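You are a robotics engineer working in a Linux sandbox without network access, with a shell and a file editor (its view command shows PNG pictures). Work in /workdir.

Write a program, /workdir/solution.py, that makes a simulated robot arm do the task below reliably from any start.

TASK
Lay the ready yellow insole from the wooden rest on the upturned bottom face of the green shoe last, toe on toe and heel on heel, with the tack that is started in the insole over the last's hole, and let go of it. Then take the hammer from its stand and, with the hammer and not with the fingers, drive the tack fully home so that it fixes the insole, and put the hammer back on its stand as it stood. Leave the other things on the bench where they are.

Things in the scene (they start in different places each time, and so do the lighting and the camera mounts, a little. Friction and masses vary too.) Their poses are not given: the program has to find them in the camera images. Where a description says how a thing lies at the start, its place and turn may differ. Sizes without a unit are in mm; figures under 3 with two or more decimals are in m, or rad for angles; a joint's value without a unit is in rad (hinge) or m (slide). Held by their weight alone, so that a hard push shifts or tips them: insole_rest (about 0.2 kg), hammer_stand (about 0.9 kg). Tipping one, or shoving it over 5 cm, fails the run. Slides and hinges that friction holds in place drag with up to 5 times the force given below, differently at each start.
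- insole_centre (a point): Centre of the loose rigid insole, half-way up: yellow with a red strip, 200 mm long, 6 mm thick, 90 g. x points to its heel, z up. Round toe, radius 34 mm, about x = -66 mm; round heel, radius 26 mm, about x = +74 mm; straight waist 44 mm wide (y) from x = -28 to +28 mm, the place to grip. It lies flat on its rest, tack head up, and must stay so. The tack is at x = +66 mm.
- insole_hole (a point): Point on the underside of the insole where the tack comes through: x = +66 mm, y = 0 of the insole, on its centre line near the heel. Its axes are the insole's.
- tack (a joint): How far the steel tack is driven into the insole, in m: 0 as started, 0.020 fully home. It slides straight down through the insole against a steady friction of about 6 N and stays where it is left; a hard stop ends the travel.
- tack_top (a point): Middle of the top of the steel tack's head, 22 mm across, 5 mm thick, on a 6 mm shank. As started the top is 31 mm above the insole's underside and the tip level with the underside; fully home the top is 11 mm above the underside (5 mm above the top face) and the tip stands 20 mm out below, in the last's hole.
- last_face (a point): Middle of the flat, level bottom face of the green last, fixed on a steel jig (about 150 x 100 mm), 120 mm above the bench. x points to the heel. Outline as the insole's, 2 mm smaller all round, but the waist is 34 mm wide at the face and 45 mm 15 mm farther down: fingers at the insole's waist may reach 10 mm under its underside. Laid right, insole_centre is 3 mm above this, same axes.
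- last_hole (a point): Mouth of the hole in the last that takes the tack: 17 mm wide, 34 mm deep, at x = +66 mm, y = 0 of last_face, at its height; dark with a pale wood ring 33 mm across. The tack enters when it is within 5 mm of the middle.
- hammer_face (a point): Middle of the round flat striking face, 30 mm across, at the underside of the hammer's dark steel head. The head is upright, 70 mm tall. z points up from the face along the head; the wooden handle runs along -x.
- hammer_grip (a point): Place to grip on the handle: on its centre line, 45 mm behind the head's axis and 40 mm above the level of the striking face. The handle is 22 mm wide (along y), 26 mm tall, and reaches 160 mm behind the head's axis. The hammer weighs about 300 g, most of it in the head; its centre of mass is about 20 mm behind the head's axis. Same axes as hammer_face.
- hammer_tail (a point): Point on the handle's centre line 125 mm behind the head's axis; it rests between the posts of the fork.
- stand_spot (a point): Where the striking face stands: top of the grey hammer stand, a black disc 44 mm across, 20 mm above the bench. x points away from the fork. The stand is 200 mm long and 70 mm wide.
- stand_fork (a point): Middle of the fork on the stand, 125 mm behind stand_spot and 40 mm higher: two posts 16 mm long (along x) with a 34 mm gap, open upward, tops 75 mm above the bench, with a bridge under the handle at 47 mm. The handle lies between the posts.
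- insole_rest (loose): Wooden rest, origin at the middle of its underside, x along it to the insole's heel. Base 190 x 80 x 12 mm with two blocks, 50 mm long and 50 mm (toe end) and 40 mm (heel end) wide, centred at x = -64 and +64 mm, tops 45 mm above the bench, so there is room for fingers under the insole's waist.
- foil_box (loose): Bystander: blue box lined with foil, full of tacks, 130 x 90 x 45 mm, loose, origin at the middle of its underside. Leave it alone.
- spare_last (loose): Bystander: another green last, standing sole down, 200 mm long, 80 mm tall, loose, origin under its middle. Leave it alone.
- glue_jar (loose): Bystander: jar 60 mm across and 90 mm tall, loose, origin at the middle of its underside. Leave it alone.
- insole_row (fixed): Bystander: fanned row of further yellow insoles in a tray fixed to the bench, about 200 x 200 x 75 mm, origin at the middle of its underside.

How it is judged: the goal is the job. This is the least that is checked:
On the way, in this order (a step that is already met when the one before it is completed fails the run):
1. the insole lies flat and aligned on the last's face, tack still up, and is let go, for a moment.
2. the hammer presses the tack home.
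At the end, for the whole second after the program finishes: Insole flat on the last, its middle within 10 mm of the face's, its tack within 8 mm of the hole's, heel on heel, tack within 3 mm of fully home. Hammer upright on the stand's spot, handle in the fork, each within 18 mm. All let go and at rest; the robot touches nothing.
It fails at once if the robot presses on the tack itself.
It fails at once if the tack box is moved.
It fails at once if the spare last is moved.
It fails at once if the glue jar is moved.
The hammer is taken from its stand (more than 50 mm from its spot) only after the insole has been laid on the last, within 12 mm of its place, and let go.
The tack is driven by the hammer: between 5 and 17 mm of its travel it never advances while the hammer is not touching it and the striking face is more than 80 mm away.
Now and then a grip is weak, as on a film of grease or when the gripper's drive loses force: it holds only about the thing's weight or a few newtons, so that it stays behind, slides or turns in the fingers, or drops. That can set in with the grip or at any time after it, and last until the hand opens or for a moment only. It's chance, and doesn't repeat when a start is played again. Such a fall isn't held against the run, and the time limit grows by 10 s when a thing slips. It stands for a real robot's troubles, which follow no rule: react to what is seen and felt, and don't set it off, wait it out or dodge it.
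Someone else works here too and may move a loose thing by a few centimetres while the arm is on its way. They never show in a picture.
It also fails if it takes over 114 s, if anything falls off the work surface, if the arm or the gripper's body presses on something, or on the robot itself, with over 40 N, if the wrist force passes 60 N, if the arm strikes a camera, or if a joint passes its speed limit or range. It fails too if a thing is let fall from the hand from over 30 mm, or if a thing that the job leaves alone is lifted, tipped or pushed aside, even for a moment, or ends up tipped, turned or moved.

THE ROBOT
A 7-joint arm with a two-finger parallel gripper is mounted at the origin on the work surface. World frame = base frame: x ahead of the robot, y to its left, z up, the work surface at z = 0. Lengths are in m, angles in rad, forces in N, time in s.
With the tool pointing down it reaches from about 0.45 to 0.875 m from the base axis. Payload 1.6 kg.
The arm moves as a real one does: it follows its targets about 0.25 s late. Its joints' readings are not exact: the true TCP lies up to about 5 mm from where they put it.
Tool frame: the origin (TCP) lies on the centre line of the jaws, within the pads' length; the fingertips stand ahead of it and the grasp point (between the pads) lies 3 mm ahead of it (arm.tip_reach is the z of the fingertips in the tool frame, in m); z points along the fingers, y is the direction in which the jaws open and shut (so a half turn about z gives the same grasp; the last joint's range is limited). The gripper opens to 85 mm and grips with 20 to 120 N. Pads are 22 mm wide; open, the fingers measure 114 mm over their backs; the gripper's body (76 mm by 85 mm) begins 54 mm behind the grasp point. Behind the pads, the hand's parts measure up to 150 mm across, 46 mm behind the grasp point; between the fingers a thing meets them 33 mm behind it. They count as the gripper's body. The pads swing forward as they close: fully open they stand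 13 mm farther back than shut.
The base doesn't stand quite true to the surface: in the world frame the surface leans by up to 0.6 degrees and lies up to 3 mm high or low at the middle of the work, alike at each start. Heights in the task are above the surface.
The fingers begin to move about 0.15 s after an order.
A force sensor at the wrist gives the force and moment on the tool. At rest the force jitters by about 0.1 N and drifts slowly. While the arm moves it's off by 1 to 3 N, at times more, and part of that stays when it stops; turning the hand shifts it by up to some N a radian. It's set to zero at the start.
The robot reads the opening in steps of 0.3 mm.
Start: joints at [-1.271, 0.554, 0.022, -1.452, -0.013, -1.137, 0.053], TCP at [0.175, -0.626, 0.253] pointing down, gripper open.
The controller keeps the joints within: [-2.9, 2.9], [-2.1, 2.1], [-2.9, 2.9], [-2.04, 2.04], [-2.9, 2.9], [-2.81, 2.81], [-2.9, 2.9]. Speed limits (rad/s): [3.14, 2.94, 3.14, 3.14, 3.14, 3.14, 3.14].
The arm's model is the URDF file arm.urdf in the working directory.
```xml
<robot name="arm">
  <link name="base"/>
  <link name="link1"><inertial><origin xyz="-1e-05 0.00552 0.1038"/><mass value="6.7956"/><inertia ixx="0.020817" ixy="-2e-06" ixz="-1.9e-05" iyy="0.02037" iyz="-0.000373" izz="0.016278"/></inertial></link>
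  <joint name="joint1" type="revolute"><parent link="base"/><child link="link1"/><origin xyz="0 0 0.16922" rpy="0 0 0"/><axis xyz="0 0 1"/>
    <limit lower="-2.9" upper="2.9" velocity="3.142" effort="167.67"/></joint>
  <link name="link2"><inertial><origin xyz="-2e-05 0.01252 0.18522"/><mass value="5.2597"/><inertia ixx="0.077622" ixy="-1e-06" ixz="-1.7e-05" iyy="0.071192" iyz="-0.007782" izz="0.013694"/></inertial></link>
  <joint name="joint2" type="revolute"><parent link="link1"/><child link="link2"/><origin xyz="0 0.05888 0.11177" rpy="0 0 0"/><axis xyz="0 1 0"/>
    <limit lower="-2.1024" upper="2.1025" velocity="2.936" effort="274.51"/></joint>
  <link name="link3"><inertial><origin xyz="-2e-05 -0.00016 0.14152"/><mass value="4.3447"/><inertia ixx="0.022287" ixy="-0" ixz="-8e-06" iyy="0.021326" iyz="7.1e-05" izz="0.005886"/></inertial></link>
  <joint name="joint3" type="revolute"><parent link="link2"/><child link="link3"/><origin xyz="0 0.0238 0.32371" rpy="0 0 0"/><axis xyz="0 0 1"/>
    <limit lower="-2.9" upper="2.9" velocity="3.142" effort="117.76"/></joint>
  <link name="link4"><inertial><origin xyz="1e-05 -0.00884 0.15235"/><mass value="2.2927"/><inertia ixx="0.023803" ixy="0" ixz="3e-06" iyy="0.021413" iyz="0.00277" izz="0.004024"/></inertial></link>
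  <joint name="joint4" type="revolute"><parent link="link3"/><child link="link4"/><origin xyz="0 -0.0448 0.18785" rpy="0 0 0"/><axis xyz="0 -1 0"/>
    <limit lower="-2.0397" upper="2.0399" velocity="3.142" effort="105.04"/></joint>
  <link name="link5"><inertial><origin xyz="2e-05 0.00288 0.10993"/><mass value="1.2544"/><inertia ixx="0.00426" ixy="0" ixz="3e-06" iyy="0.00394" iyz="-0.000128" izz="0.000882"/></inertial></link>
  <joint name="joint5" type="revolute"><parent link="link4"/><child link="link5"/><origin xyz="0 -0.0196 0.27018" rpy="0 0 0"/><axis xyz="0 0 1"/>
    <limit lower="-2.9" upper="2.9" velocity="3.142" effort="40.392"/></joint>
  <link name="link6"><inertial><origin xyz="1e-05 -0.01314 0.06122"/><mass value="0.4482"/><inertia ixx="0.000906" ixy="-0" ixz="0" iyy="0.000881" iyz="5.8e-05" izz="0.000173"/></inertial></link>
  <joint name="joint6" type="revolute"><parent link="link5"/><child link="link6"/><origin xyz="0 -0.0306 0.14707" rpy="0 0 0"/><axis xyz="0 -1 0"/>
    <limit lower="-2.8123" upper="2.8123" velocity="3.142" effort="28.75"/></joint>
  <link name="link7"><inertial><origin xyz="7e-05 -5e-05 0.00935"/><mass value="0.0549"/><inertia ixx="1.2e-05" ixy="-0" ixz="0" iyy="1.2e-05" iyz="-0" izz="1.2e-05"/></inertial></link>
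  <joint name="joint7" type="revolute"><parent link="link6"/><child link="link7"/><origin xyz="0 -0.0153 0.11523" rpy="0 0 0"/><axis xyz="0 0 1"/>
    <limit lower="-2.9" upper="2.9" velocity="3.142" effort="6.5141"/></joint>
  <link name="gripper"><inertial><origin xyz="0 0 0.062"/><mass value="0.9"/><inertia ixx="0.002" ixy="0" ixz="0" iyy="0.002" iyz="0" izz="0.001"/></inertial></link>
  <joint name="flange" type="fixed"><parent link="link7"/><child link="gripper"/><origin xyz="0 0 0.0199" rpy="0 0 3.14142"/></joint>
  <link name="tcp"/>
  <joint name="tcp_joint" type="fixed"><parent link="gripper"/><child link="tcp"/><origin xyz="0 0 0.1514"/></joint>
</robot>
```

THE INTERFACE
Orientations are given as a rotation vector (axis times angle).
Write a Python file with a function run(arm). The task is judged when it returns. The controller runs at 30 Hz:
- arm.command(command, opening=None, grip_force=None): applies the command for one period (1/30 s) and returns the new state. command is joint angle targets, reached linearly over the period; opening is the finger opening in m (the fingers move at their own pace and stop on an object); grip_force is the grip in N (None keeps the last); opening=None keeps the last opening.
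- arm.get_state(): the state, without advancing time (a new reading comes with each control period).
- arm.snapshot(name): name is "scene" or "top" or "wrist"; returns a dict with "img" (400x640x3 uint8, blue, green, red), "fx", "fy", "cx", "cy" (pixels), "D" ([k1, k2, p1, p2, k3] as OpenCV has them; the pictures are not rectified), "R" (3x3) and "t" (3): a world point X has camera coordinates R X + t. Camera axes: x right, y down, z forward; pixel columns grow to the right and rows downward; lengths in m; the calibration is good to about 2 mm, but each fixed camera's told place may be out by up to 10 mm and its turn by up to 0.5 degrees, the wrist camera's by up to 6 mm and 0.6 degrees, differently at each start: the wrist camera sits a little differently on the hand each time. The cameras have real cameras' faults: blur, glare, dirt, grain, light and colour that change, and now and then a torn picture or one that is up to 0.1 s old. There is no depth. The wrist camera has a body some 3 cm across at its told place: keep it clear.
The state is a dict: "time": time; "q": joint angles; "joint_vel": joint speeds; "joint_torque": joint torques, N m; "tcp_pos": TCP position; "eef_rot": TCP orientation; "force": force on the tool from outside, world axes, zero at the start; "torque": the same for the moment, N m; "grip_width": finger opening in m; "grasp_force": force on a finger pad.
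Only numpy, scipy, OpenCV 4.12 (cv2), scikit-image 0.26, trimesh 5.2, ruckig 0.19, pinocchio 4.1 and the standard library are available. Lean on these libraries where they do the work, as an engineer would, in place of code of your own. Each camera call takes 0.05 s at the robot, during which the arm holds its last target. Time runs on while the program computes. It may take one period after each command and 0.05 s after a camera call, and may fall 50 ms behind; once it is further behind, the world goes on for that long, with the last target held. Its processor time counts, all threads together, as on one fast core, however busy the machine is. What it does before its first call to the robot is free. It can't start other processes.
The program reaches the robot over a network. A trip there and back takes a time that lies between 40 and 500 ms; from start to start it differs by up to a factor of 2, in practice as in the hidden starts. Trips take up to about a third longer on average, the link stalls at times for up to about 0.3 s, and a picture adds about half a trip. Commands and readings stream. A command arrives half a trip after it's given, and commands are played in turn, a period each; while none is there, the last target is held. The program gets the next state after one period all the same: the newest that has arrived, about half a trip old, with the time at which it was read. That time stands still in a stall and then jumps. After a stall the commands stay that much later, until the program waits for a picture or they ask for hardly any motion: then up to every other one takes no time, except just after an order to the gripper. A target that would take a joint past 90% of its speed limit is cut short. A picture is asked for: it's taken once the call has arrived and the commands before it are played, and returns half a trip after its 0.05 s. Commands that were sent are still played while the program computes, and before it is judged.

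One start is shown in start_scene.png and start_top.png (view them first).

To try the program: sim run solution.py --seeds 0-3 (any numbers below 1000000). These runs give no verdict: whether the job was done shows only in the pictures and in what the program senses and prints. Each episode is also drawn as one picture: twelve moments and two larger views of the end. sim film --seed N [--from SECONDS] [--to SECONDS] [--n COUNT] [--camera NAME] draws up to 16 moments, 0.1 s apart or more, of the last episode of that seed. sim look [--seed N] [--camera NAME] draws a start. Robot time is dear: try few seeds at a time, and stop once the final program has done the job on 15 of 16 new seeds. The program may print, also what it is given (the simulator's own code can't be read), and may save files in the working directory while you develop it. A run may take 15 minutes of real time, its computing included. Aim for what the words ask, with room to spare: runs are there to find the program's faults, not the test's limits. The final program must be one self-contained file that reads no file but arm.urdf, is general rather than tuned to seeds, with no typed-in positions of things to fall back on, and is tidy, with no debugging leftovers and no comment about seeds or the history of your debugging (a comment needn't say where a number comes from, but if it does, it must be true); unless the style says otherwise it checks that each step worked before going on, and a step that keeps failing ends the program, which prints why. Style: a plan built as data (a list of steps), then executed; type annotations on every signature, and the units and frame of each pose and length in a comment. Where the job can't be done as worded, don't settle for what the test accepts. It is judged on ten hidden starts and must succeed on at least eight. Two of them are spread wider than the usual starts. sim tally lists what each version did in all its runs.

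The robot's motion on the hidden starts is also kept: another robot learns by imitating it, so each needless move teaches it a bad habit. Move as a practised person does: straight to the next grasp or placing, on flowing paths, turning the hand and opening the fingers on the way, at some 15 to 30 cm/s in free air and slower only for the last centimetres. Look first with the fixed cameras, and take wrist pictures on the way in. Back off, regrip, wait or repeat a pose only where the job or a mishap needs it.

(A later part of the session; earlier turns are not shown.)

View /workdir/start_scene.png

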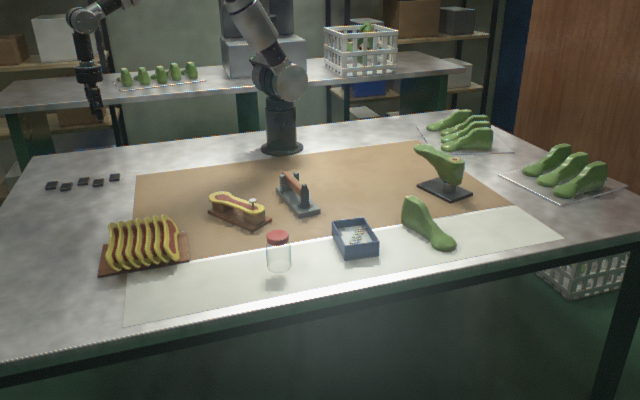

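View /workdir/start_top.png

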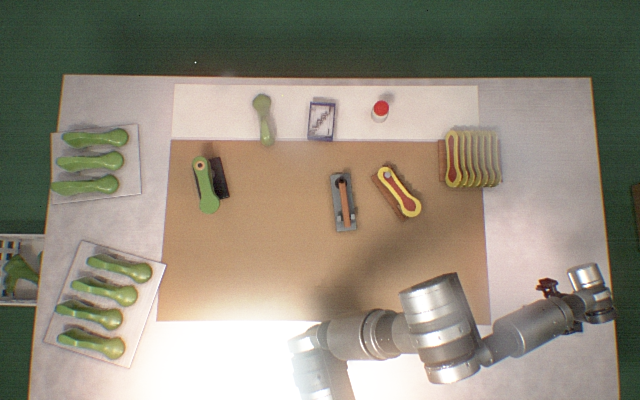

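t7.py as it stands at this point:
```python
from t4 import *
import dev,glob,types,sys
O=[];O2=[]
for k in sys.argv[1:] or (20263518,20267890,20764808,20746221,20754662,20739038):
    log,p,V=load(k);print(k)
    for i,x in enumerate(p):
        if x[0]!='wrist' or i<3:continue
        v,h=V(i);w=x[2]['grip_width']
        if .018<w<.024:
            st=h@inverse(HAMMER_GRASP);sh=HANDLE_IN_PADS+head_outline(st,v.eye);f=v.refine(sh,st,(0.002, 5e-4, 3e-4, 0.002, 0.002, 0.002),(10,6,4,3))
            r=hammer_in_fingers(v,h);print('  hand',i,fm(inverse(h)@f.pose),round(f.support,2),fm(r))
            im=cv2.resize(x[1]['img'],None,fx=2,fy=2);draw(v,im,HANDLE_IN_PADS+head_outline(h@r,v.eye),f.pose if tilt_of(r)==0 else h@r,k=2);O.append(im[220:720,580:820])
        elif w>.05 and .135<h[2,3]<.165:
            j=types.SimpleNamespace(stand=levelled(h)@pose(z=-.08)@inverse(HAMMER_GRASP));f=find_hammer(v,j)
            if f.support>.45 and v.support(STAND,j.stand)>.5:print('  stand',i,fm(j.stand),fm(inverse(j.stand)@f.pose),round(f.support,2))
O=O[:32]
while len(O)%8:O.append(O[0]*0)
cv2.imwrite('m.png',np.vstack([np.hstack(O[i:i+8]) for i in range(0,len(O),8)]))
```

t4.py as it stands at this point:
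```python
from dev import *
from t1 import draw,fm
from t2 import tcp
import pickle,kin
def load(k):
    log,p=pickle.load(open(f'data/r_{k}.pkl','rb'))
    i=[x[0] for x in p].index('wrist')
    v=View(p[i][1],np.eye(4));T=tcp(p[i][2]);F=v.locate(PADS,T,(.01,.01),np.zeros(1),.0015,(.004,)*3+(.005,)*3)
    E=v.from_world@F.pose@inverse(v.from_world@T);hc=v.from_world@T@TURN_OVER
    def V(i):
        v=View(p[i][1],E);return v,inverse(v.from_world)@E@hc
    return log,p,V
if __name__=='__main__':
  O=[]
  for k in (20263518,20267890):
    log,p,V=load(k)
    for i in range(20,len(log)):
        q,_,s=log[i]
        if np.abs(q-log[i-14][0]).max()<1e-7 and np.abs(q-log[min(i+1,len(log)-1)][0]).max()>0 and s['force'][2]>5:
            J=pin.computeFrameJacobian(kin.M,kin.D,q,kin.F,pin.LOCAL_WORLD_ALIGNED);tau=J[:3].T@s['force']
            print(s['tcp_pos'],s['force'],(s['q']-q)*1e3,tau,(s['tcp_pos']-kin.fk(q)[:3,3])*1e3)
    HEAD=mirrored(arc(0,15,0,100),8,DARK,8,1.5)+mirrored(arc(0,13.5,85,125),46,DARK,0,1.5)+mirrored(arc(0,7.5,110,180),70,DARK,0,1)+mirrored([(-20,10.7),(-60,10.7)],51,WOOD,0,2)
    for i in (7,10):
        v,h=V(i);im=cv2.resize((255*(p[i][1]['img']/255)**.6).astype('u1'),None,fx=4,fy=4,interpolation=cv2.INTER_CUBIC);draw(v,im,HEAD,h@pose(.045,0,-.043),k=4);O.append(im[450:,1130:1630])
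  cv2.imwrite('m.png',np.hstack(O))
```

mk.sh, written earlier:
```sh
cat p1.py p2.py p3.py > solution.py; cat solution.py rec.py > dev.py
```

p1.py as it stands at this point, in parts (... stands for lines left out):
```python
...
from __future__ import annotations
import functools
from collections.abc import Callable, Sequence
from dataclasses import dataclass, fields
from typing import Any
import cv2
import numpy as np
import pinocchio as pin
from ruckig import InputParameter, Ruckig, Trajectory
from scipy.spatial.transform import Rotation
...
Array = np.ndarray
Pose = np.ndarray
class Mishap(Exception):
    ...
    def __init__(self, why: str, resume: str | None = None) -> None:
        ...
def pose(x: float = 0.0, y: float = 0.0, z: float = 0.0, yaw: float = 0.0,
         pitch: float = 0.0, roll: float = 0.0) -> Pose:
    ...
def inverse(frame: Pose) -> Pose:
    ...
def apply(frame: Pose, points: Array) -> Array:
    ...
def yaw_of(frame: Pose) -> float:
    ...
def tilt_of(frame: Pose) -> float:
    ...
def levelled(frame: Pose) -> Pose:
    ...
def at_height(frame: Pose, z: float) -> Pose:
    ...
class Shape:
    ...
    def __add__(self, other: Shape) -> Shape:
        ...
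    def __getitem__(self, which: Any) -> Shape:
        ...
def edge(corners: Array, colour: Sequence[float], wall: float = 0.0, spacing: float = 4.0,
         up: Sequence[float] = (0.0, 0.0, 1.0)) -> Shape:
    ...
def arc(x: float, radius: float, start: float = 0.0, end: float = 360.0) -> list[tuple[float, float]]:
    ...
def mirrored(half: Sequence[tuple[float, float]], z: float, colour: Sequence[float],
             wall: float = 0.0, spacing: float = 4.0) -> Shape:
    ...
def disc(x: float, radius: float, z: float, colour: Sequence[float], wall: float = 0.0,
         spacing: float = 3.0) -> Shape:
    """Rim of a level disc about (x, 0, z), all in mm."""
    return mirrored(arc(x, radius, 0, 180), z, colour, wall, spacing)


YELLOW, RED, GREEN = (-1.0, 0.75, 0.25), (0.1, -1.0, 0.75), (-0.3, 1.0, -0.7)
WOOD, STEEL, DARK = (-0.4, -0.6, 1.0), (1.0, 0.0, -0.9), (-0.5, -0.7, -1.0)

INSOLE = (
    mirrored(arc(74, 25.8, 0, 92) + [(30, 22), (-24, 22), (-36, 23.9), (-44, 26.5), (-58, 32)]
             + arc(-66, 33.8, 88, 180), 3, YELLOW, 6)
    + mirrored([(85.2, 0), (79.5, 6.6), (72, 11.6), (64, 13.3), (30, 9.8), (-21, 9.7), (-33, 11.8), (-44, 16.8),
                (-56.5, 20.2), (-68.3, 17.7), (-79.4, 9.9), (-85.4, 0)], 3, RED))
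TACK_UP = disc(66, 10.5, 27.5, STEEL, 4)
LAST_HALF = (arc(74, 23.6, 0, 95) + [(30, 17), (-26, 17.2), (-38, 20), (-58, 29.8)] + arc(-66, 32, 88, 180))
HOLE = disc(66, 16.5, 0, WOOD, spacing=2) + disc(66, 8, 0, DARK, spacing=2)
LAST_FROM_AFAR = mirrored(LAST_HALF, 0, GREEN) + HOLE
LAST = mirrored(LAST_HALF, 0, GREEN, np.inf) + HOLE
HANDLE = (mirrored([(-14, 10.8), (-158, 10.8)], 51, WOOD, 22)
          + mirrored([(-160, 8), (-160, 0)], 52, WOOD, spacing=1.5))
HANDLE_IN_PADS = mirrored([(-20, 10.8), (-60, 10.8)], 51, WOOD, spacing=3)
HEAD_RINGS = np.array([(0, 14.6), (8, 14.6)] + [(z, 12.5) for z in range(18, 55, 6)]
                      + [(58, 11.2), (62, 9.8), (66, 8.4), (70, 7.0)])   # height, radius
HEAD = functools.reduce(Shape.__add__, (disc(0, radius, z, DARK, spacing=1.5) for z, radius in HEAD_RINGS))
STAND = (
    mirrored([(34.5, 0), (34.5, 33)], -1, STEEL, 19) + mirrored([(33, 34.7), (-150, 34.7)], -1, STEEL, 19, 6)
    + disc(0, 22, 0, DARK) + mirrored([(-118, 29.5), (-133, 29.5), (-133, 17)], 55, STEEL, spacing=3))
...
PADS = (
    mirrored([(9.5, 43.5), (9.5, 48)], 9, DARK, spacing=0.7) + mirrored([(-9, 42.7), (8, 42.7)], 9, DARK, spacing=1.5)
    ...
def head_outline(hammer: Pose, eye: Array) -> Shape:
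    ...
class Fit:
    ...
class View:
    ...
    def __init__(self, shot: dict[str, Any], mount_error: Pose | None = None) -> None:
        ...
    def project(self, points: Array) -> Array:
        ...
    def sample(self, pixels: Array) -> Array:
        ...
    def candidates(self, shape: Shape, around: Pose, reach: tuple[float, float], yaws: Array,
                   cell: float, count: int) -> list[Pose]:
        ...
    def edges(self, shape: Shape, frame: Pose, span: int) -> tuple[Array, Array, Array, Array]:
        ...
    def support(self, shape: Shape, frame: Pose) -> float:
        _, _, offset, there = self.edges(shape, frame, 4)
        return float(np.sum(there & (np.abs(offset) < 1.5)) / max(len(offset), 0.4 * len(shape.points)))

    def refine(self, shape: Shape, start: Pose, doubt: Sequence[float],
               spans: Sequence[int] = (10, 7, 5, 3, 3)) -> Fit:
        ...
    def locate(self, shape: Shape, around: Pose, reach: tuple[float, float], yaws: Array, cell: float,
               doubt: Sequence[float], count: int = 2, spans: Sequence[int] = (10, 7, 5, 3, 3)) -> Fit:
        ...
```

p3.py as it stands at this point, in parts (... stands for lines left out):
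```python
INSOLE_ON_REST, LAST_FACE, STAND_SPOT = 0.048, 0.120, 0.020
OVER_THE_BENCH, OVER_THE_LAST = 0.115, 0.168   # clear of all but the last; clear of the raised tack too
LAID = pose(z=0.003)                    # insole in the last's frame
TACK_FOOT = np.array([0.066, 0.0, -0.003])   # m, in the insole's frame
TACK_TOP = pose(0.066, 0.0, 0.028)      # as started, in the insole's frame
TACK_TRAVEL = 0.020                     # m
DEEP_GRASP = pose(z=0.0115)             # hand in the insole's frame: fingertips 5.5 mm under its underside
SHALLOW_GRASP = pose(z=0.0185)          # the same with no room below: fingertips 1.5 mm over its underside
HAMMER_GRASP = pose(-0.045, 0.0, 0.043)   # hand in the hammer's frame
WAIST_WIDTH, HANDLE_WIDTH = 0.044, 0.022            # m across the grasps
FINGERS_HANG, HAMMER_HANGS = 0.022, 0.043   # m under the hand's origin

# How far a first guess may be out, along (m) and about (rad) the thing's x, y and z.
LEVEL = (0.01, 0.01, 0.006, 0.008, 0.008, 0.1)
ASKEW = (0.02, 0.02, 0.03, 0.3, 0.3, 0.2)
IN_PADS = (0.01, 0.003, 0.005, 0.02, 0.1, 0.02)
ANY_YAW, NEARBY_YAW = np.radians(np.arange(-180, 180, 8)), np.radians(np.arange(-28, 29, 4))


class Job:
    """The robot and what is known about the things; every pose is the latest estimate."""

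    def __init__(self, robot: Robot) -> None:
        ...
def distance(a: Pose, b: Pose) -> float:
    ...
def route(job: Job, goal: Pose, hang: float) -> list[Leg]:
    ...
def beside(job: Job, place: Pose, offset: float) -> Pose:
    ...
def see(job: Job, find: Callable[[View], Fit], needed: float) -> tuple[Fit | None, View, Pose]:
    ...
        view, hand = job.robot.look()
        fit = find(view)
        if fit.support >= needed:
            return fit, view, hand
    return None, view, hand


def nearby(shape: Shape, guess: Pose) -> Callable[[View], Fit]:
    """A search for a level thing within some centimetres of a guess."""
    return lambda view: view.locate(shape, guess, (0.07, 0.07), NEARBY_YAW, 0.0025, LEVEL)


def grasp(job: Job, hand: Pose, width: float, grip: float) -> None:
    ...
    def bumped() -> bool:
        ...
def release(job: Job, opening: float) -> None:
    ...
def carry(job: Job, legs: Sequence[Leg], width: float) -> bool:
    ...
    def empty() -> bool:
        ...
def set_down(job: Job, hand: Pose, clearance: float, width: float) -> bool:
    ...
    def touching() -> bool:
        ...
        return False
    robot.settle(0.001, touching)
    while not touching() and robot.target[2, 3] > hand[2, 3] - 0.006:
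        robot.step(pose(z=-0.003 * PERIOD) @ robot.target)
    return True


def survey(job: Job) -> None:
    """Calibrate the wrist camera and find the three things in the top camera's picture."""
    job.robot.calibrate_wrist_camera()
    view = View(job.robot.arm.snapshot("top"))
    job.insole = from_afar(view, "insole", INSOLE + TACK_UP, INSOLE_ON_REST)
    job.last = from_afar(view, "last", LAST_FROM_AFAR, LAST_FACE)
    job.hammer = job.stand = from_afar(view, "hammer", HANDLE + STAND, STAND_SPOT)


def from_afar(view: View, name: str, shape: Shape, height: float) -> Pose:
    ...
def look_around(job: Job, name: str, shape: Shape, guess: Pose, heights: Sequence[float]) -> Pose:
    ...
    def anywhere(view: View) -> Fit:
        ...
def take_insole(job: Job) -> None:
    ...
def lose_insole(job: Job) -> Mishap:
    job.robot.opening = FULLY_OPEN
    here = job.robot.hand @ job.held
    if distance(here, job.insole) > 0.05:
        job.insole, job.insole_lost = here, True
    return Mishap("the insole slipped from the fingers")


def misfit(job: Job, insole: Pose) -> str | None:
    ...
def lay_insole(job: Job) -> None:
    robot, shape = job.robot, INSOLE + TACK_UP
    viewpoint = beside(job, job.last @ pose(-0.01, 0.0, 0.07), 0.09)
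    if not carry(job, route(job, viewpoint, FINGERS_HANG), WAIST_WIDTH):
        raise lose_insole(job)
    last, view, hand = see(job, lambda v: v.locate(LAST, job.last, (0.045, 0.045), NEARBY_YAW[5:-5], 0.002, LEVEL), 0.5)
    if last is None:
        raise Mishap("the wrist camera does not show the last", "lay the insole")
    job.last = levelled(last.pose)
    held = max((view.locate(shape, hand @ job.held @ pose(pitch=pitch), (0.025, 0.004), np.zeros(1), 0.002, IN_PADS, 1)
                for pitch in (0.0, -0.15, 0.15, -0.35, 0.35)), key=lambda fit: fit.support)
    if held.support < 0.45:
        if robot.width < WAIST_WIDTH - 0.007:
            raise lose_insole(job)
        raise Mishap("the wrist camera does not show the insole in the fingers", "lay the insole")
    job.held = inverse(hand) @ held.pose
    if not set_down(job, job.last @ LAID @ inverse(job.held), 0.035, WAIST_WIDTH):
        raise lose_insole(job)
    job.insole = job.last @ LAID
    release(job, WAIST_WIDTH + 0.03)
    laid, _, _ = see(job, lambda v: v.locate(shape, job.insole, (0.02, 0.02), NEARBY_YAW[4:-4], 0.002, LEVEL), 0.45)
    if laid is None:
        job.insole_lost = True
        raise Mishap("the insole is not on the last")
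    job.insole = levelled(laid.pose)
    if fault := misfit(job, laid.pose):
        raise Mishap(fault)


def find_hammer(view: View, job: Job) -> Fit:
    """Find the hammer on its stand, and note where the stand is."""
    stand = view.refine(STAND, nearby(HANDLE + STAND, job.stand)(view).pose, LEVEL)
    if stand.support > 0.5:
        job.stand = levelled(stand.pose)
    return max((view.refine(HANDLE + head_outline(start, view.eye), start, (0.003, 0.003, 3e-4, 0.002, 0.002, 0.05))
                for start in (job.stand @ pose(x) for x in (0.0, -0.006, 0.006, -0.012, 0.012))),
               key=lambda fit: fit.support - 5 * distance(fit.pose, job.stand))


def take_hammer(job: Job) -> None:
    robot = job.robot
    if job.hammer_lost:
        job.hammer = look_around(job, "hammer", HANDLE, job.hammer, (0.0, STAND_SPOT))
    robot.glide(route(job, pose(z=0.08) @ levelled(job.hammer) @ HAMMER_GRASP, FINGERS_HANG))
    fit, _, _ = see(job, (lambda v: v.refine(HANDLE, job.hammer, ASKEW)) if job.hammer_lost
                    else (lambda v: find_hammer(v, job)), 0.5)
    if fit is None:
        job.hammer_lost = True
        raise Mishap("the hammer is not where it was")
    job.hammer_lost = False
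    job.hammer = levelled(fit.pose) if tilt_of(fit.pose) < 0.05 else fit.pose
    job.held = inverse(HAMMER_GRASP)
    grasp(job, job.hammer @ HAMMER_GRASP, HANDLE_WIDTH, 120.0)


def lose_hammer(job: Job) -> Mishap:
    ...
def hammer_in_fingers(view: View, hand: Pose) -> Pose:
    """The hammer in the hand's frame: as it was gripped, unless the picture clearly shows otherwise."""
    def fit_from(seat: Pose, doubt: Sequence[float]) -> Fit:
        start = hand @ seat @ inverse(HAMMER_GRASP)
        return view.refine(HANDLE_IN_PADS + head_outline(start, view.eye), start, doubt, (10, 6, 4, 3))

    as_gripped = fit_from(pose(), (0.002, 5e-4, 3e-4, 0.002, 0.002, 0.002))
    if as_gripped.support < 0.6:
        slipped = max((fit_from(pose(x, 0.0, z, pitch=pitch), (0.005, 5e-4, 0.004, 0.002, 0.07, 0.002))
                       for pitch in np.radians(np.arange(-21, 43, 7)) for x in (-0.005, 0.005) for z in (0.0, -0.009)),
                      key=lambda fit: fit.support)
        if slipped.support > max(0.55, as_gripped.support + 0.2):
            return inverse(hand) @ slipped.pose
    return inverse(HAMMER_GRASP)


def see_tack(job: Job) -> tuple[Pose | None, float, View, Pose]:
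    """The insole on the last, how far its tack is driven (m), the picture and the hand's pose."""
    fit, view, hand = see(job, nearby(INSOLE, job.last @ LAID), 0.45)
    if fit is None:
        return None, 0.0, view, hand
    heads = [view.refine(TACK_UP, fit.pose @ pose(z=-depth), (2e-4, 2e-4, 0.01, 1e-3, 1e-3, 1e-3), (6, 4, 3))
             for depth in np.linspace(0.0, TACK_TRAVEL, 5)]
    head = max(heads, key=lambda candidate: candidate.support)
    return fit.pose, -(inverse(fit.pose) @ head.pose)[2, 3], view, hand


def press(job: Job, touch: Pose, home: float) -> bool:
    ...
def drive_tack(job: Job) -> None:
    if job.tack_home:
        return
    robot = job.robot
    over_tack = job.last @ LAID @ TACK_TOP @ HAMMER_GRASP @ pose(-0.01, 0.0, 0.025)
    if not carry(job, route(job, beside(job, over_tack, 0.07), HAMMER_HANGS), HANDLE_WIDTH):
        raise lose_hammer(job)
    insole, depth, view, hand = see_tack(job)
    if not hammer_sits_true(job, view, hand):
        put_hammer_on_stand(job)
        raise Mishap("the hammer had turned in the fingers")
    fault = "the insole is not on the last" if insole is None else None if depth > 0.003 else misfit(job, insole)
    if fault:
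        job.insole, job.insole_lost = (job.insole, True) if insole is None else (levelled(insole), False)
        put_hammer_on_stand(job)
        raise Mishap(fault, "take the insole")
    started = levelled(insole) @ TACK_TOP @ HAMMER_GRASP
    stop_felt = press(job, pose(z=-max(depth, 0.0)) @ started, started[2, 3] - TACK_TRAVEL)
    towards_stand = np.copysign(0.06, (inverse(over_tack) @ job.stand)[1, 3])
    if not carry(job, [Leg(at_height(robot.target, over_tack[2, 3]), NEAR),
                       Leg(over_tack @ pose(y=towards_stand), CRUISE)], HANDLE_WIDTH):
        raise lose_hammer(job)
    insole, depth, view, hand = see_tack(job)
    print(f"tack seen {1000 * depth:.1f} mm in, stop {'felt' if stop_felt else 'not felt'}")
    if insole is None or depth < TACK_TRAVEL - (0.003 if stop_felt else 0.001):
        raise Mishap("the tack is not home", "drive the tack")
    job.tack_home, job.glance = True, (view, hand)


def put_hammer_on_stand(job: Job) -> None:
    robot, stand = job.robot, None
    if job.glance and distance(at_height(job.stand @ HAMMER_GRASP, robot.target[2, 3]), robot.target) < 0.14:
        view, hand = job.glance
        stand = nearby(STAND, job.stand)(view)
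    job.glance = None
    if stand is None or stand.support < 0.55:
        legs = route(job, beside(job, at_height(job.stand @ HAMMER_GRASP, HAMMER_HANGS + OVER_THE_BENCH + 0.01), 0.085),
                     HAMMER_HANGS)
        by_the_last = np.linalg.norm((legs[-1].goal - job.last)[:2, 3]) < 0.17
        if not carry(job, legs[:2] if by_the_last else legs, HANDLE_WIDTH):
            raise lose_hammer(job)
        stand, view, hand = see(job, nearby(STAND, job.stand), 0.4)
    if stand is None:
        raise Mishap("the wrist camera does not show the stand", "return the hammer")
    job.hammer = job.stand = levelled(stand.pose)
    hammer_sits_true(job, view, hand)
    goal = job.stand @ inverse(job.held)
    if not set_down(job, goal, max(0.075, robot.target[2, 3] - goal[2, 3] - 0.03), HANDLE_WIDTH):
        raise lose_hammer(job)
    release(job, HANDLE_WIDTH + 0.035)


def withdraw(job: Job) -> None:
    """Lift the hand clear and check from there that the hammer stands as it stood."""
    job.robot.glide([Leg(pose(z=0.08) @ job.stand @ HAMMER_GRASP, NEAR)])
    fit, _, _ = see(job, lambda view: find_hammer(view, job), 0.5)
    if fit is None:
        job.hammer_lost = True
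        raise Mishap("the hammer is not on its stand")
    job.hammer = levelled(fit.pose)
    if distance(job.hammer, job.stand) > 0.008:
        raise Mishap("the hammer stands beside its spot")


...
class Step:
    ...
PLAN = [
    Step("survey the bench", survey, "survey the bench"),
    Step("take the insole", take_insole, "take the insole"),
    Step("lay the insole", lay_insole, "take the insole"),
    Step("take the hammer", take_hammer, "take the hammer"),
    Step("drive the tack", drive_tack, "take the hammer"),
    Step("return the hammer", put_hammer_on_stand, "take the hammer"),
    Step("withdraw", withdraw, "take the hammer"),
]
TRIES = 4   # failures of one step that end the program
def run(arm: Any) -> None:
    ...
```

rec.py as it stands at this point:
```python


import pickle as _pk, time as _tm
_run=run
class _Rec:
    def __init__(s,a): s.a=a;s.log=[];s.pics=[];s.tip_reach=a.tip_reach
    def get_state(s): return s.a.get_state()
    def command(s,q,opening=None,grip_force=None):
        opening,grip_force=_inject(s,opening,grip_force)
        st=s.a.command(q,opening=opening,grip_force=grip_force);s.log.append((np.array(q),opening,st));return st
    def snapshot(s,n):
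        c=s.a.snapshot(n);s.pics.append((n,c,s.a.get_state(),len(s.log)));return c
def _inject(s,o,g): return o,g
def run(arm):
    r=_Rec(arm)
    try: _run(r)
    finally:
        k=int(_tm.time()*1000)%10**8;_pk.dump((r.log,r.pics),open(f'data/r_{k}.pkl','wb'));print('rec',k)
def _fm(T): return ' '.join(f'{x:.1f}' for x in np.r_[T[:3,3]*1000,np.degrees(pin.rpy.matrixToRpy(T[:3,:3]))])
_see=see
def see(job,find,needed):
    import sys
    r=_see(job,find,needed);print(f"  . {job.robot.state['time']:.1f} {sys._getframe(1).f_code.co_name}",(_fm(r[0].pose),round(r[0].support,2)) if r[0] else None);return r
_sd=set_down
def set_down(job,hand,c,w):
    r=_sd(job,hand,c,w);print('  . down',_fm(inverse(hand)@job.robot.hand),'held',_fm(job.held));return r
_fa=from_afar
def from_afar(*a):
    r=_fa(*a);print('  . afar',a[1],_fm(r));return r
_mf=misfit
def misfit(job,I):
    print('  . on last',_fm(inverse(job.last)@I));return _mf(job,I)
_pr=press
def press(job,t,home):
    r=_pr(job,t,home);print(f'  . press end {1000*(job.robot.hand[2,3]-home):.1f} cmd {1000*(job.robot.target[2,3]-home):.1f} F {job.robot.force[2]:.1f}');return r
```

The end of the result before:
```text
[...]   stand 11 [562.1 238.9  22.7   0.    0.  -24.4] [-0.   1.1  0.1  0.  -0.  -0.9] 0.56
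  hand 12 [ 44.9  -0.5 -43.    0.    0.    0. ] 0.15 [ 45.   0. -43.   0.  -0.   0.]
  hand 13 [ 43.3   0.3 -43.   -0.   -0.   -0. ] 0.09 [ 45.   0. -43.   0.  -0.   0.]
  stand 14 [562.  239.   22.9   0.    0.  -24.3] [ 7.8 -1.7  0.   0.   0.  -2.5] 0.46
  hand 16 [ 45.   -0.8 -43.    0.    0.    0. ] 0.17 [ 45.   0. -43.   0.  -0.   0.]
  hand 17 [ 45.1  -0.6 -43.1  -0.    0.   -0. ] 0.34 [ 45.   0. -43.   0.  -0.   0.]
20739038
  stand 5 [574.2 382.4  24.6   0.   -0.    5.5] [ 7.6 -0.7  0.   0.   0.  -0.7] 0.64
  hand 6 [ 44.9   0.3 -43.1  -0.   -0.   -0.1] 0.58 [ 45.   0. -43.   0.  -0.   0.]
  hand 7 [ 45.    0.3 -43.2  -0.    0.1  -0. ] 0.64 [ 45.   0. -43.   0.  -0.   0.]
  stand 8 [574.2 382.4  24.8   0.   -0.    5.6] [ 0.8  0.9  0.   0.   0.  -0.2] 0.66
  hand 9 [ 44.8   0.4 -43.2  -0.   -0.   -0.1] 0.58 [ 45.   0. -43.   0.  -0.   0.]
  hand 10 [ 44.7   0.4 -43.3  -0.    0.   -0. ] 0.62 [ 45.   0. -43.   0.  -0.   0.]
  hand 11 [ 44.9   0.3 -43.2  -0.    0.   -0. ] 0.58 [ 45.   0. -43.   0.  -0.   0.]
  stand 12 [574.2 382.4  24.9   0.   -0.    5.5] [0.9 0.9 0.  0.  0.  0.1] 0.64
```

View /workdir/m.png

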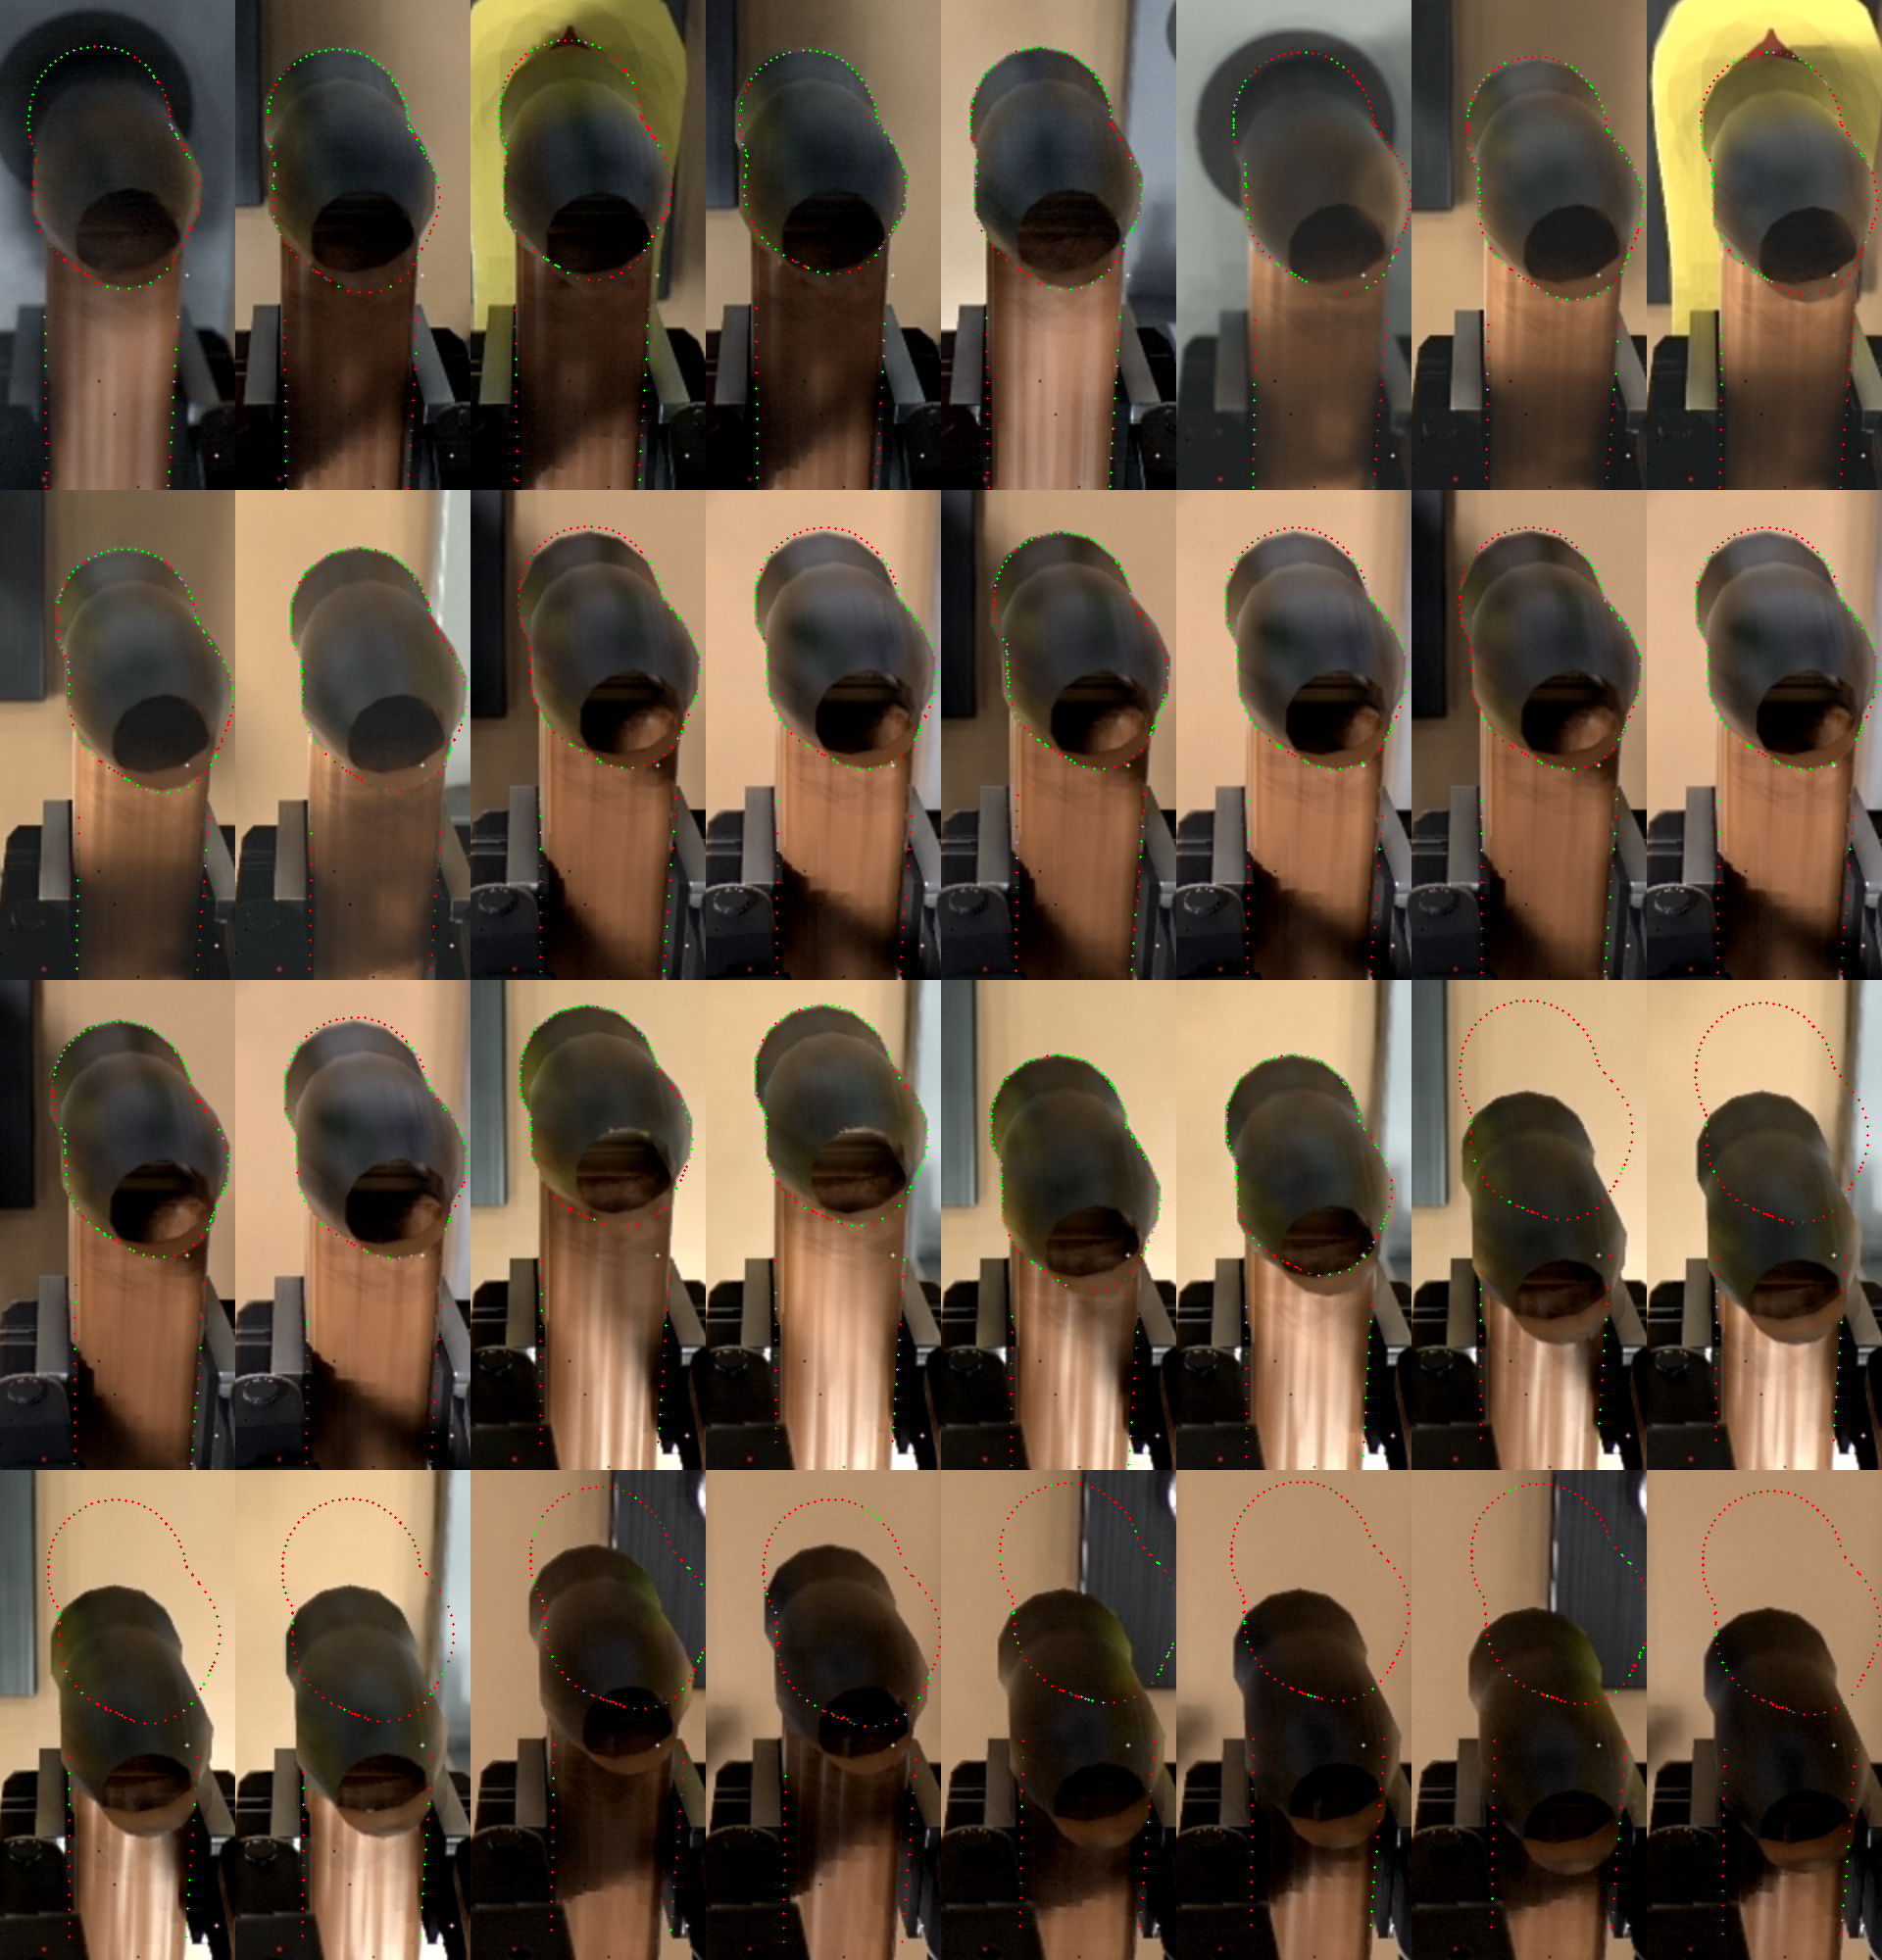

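```bash
cd /workdir; python - <<'E'
s=open('p1.py').read()
s=s.replace('''        _, _, offset, there = self.edges(shape, frame, 4)
        return float(np.sum(there & (np.abs(offset) < 1.5)) / max(len(offset), 0.4 * len(shape.points)))''','''        """Share of the outline in view with an edge within 1.5 pixels or 0.8 mm."""
        points, _, offset, there = self.edges(shape, frame, 4)
        tolerance = np.maximum(1.5, 0.0008 * self.focal[0] / np.linalg.norm(points - self.eye, axis=1))
        return float(np.sum(there & (np.abs(offset) < tolerance)) / max(len(offset), 0.4 * len(shape.points)))''')
s=s.replace("HANDLE_IN_PADS =","HAMMER_FROM_ABOVE = HANDLE + disc(0, 6.5, 70, DARK, spacing=1.5) + mirrored(arc(0, 12.5, 130, 180), 54, DARK, spacing=1.5)\nHANDLE_IN_PADS =")
open('p1.py','w').write(s)
s=open('p3.py').read()
def rep(a,b):
    global s
    assert a in s,a
    s=s.replace(a,b)
rep('''    return max((view.refine(HANDLE + head_outline(start, view.eye), start, (0.003, 0.003, 3e-4, 0.002, 0.002, 0.05))
                for start in (job.stand @ pose(x) for x in (0.0, -0.006, 0.006, -0.012, 0.012))),
               key=lambda fit: fit.support - 5 * distance(fit.pose, job.stand))''','''    return max((view.refine(HAMMER_FROM_ABOVE, job.stand @ pose(x), SLID) for x in np.arange(-3, 4) * 0.005),
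               key=lambda fit: fit.support - 5 * distance(fit.pose, job.stand))''')
rep("HANDLE + STAND","HAMMER_FROM_ABOVE + STAND")
rep('"hammer", HANDLE,','"hammer", HAMMER_FROM_ABOVE,');rep("v.refine(HANDLE,","v.refine(HAMMER_FROM_ABOVE,")
rep("ASKEW = (","SLID = (0.01, 0.01, 2e-4, 0.003, 0.003, 0.1)\nASKEW = (")
rep("IN_PADS = (0.01, 0.003, 0.005, 0.02, 0.1, 0.02)","IN_PADS = (0.01, 0.003, 0.005, 0.004, 0.1, 0.02)")
rep("def nearby(shape: Shape, guess: Pose)","def nearby(shape: Shape, guess: Pose, doubt: Sequence[float] = LEVEL)")
rep("NEARBY_YAW, 0.0025, LEVEL)","NEARBY_YAW, 0.0025, doubt)")
rep("nearby(INSOLE, job.last @ LAID)","nearby(INSOLE, job.insole, SLID)")
rep("nearby(STAND, job.stand)","nearby(STAND, job.stand, SLID)")
rep("if distance(here, job.insole) > 0.05:","if np.linalg.norm((here - job.insole)[:2, 3]) > 0.04:")
rep("for x in (-0.005, 0.005) for z in (0.0, -0.009)),","\n                       for x in (-0.016, -0.008, 0.0, 0.008) for z in (0.0, -0.009)),")
rep("7)) \n","7))\n")
rep("np.arange(-21, 43, 7)","np.arange(-24, 41, 8)")
rep("if as_gripped.support < 0.6:","if as_gripped.support < 0.55:")
rep("max(0.55, as_gripped.support + 0.2)","max(0.6, as_gripped.support + 0.2)")
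rep('''    if not hammer_sits_true(job, view, hand):
''','''    job.held = hammer_in_fingers(view, hand)
    if hammer_has_slipped(job):
''')
rep("def see_tack",'''def hammer_has_slipped(job: Job) -> bool:
    moved = job.held @ HAMMER_GRASP
    return tilt_of(moved) > 0.05 or np.linalg.norm(moved[:3, 3]) > 0.003


def see_tack''')
rep("    hammer_sits_true(job, view, hand)\n","    job.held = hammer_in_fingers(view, hand)\n")
rep("- 0.03), HANDLE_WIDTH):","- 0.03), HANDLE_WIDTH,\n                    0.008 if hammer_has_slipped(job) else 0.0):")
a=s.index('def set_down');b=s.index('def survey')
s=s[:a]+'''def set_down(job: Job, hand: Pose, clearance: float, width: float, doubt: float = 0.0) -> bool:
    """Carry a thing to clearance m above a hand pose, then lower it until it touches. False if it drops.

    doubt (m) is how much sooner or later than usual the touch may come.
    """
    robot = job.robot
    hanging = robot.force[2]

    def touching() -> bool:
        return robot.force[2] - hanging > 2.5

    if not carry(job, [Leg(pose(z=clearance) @ hand, CRUISE), Leg(pose(z=doubt + 0.008) @ hand, NEAR),
                       Leg(pose(z=doubt) @ hand, GENTLE)], width):
        return False
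    robot.settle(0.001, touching)
    while not touching() and robot.target[2, 3] > hand[2, 3] - doubt - 0.006:
        robot.step(pose(z=-0.004 * PERIOD) @ robot.target)
    return True


'''+s[b:]
rep("robot.glide(route(job, pose(z=0.08) @ levelled(job.hammer) @ HAMMER_GRASP, FINGERS_HANG))","robot.glide(route(job, levelled(job.hammer) @ HAMMER_VIEWPOINT, FINGERS_HANG))")
rep("job.robot.glide([Leg(pose(z=0.08) @ job.stand @ HAMMER_GRASP, NEAR)])","job.robot.glide([Leg(job.stand @ HAMMER_VIEWPOINT, NEAR)])")
rep("WAIST_WIDTH, HANDLE_WIDTH =","HAMMER_VIEWPOINT = pose(-0.06, 0.0, 0.135)   # hand in the hammer's frame\nWAIST_WIDTH, HANDLE_WIDTH =")
rep("    job.last = levelled(last.pose)\n","    job.last = levelled(last.pose)\n")
open('p3.py','w').write(s)
s=open('rec.py').read()
rep("def set_down(job,hand,c,w):\n    r=_sd(job,hand,c,w)","def set_down(job,hand,*a):\n    r=_sd(job,hand,*a)")
open('rec.py','w').write(s)
E
sh mk.sh; python t7.py
cat > t8.py <<'E'
from t4 import *
import types,time
for k,ii,il,ir,it in ((20263518,2,3,4,(7,9)),(20267890,2,3,4,(7,9)),(20764808,6,7,8,(10,)),(20746221,2,3,4,(6,)),(20754662,2,3,4,(6,17)),(20739038,2,3,4,(6,10))):
    log,p,V=load(k)
    v,h=V(ir);I=nearby(INSOLE+TACK_UP,levelled(h)@pose(z=-.012))(v)
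    v,h=V(il);f=nearby(LAST,I.pose@pose(z=-.003))(v);L=levelled(f.pose);print(k,fm(inverse(L)@I.pose),I.support,f.support)
    for i in it:
        j=types.SimpleNamespace(insole=levelled(I.pose),robot=types.SimpleNamespace(look=lambda:V(i),state={'time':0}))
        t=time.process_time();r=see_tack(j);print('    ',fm(inverse(L)@r[0]),r[1],time.process_time()-t)
E
python t8.py | grep -v see_tack
```

```text
20263518
  stand 5 [593.6 -58.5  21.5   0.    0.  -26.6] [ 0.6 -1.5 -0.1 -0.1 -0.2  0.6] 0.73
  hand 6 [ 44.8   0.3 -43.1   0.    0.    0. ] 0.5 [ 45.   0. -43.   0.  -0.   0.]
  hand 7 [ 44.1  -0.4 -43.1   0.    0.    0. ] 0.66 [ 45.   0. -43.   0.  -0.   0.]
  hand 8 [ 46.1   0.2 -43.1  -0.    0.    0. ] 0.57 [ 45.   0. -43.   0.  -0.   0.]
  hand 9 [ 44.3  -0.  -43.1  -0.    0.   -0. ] 0.64 [ 45.   0. -43.   0.  -0.   0.]
  hand 10 [ 44.6   0.1 -43.1  -0.    0.1  -0. ] 0.79 [ 45.   0. -43.   0.  -0.   0.]
  stand 12 [593.4 -58.6  21.1   0.    0.  -26.6] [ 0.3 -1.8  0.  -0.  -0.   0.6] 0.79
20267890
  stand 5 [ 531.3 -297.4   18.3    0.     0.   -30.7] [ 1.9 -0.3 -0.   0.  -0.1 -0. ] 0.81
  hand 6 [ 45.5  -0.4 -43.    0.    0.   -0. ] 0.41 [ 42.7  -0.4 -51.6   0.1  -0.1   0. ]
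  hand 7 [ 44.5  -0.1 -43.1  -0.    0.   -0. ] 0.62 [ 45.   0. -43.   0.  -0.   0.]
  hand 8 [ 45.5   0.2 -43.1  -0.    0.   -0. ] 0.52 [ 45.   0. -43.   0.  -0.   0.]
  hand 9 [ 44.1  -0.4 -43.2  -0.    0.1   0. ] 0.65 [ 45.   0. -43.   0.  -0.   0.]
  hand 10 [ 44.3  -0.  -43.   -0.1   0.   -0. ] 0.64 [ 45.   0. -43.   0.  -0.   0.]
  stand 12 [ 531.3 -297.3   17.8    0.     0.   -30.6] [ 2.  -0.5  0.   0.  -0.  -0.2] 0.75
20764808
  stand 9 [639.   63.4  21.3   0.    0.   -8.3] [ 1.5  0.3  0.   0.  -0.  -1.2] 0.74
  hand 10 [ 44.2   0.5 -43.1   0.    0.   -0. ] 0.44 [ 42.1  -0.6 -49.7   0.1  -1.   -0. ]
  hand 11 [ 44.    0.2 -43.2  -0.    0.   -0. ] 0.58 [ 45.   0. -43.   0.  -0.   0.]
  stand 12 [639.1  63.3  21.2   0.    0.   -8.4] [ 1.3 -0.9  0.   0.  -0.   0.7] 0.7
  hand 13 [ 44.    0.4 -43.1   0.    0.   -0. ] 0.41 [ 42.3  -0.3 -47.2   0.1   1.   -0. ]
  hand 14 [ 43.9   0.2 -43.2   0.    0.    0. ] 0.64 [ 45.   0. -43.   0.  -0.   0.]
  stand 15 [639.   63.3  22.6   0.    0.   -8.4] [-0.7 -0.5  0.   0.  -0.  -0. ] 0.73
  hand 16 [ 44.    0.4 -43.1   0.    0.   -0. ] 0.51 [ 45.   0. -43.   0.  -0.   0.]
  hand 17 [ 44.    0.2 -43.2   0.    0.   -0. ] 0.64 [ 45.   0. -43.   0.  -0.   0.]
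  stand 18 [639.2  63.3  22.    0.    0.   -8.3] [ 0.5 -1.   0.   0.  -0.  -0. ] 0.74
  hand 19 [ 43.3   0.3 -43.2  -0.1   0.   -0. ] 0.49 [ 45.   0. -43.   0.  -0.   0.]
  hand 20 [ 44.    0.2 -43.2   0.    0.1  -0. ] 0.58 [ 45.   0. -43.   0.  -0.   0.]
20746221
  stand 5 [ 545.1 -295.8   18.2    0.     0.   -11.5] [ 3.1 -1.4  0.1 -0.   0.1  0.8] 0.81
  hand 6 [ 44.8   0.1 -43.1  -0.    0.   -0. ] 0.68 [ 45.   0. -43.   0.  -0.   0.]
  hand 7 [ 45.    0.1 -43.3  -0.    0.1  -0. ] 0.74 [ 45.   0. -43.   0.  -0.   0.]
  stand 8 [ 544.9 -295.9   17.9    0.     0.   -11.5] [ 0.7 -1.5  0.   0.  -0.   0.5] 0.77
  hand 9 [ 43.7   0.3 -43.   -0.    0.    0. ] 0.28 [ 34.    0.  -42.8  -0.    1.2  -0. ]
  hand 10 [ 43.    0.2 -43.   -0.   -0.    0. ] 0.26 [ 33.5   0.1 -44.8  -0.    2.5  -0. ]
  stand 11 [ 544.8 -295.9   18.2    0.     0.   -11.5] [-6.3 -3.9 -0.  -0.  -0.   0.5] 0.75
  hand 12 [ 46.    0.3 -43.1  -0.   -0.   -0. ] 0.19 [ 24.8  -0.  -46.3  -0.1   3.    0. ]
  hand 13 [ 45.5   0.2 -43.1  -0.   -0.   -0. ] 0.18 [ 25.    0.  -45.7  -0.    2.8   0. ]
  stand 14 [ 545.  -295.9   19.1    0.     0.   -11.5] [-6.5  0.9  0.   0.   0.   2.1] 0.79
  hand 15 [ 44.    0.3 -43.   -0.   -0.   -0. ] 0.2 [ 24.5  -0.  -44.2  -0.    0.5  -0. ]
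  hand 16 [ 44.2   0.5 -43.   -0.   -0.    0. ] 0.22 [ 23.7   0.  -47.1  -0.1   2.6   0. ]
20754662
  stand 5 [562.  239.   22.9   0.    0.  -24.3] [0.7 0.5 0.  0.  0.  0.5] 0.64
  hand 6 [ 44.2  -0.5 -42.9   0.   -0.    0. ] 0.23 [ 29.3  -0.1 -54.5  -0.1   1.4   0. ]
  hand 7 [ 41.5  -0.  -43.    0.    0.    0. ] 0.18 [ 30.2  -0.2 -49.4  -0.    2.5  -0. ]
  stand 8 [560.9 239.4  21.4   0.    0.  -24.1] [-8.   3.7  0.  -0.  -0.   0.5] 0.68
  hand 9 [ 45.   -0.3 -43.    0.   -0.   -0. ] 0.28 [ 45.   0. -43.   0.  -0.   0.]
  hand 10 [ 45.2   0.5 -43.   -0.   -0.   -0. ] 0.13 [ 20.6   0.1 -46.   -0.1   3.8  -0. ]
  stand 11 [562.1 238.9  22.7   0.    0.  -24.4] [-13.    1.2   0.    0.    0.   -1. ] 0.66
  hand 12 [ 44.9  -0.5 -43.    0.    0.    0. ] 0.21 [ 45.   0. -43.   0.  -0.   0.]
  hand 13 [ 43.3   0.3 -43.   -0.   -0.   -0. ] 0.09 [ 45.   0. -43.   0.  -0.   0.]
  stand 14 [562.  239.   23.    0.    0.  -24.2] [-11.7   0.6   0.    0.    0.   -1.6] 0.56
  stand 15 [562.1 239.   23.1   0.    0.  -24.4] [-4.   0.3  0.   0.   0.  -1.5] 0.51
  hand 16 [ 45.   -0.8 -43.    0.    0.    0. ] 0.21 [ 45.   0. -43.   0.  -0.   0.]
  hand 17 [ 45.1  -0.6 -43.1  -0.    0.   -0. ] 0.38 [ 45.   0. -43.   0.  -0.   0.]
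20739038
  stand 5 [574.2 382.4  24.1   0.   -0.    5.6] [ 2.5 -0.8  0.   0.  -0.  -0.8] 0.82
  hand 6 [ 44.9   0.3 -43.1  -0.   -0.   -0.1] 0.64 [ 45.   0. -43.   0.  -0.   0.]
  hand 7 [ 45.    0.3 -43.2  -0.    0.1  -0. ] 0.74 [ 45.   0. -43.   0.  -0.   0.]
  stand 8 [574.2 382.3  25.    0.   -0.    5.6] [-0.2  0.8  0.   0.  -0.  -0.3] 0.85
  hand 9 [ 44.8   0.4 -43.2  -0.   -0.   -0.1] 0.62 [ 45.   0. -43.   0.  -0.   0.]
  hand 10 [ 44.7   0.4 -43.3  -0.    0.   -0. ] 0.69 [ 45.   0. -43.   0.  -0.   0.]
  hand 11 [ 44.9   0.3 -43.2  -0.    0.   -0. ] 0.67 [ 45.   0. -43.   0.  -0.   0.]
  stand 12 [574.2 382.3  25.    0.   -0.    5.5] [-0.2  0.5  0.   0.  -0.  -0.1] 0.8
20263518 [ 0.3  0.3  3.8  0.2  0.2 -0.2] 0.8728323699421965 0.823943661971831
     [-0.7  0.4  3.8  0.   0.  -0.3] 0.0014786175620693787 0.017111447000000002
     [-0.6  0.4  3.7  0.   0.  -0.2] 0.01963708548751021 0.01855277700000002
20267890 [0.5 0.3 3.3 0.1 0.4 0.1] 0.8764705882352941 0.7986111111111112
     [-0.  -0.1  3.3  0.  -0.   0. ] 0.000646625770199083 0.018129497000000105
     [-0.1 -0.   3.3  0.  -0.   0.1] 0.01963730676412559 0.017961446999999797
20764808 [ 1.   0.5  3.5  0.2  0.3 -0.1] 0.9127906976744186 0.8758620689655172
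     [ 0.3  0.6  3.5  0.   0.  -0.2] 0.0016035042690660528 0.015521506000000018
20746221 [ 0.1 -0.4  4.1  0.1  0.5  0.4] 0.8820224719101124 0.855072463768116
     [-1.  -0.7  4.1  0.   0.   0.1] 0.0014693766033492678 0.015991796000000003
20754662 [ 0.5 -0.3  4.6  0.3  0.3  0.3] 0.8742857142857143 0.85
     [ 0.3 -0.4  4.5  0.   0.   0.3] 0.00043301736042601624 0.014084675000000102
     [ 0.1 -0.5  4.6  0.   0.   0.3] 0.000512778900494712 0.01527685600000006
20739038 [ 0.9  0.2  4.3  0.3  0.4 -0.1] 0.9101796407185628 0.8333333333333334
     [0.7 0.2 4.3 0.  0.  0.2] 0.00022582612855538697 0.015510986000000004
     [ 1.1  0.   4.3  0.   0.  -0.2] 0.020330864523671083 0.01667360699999998
```

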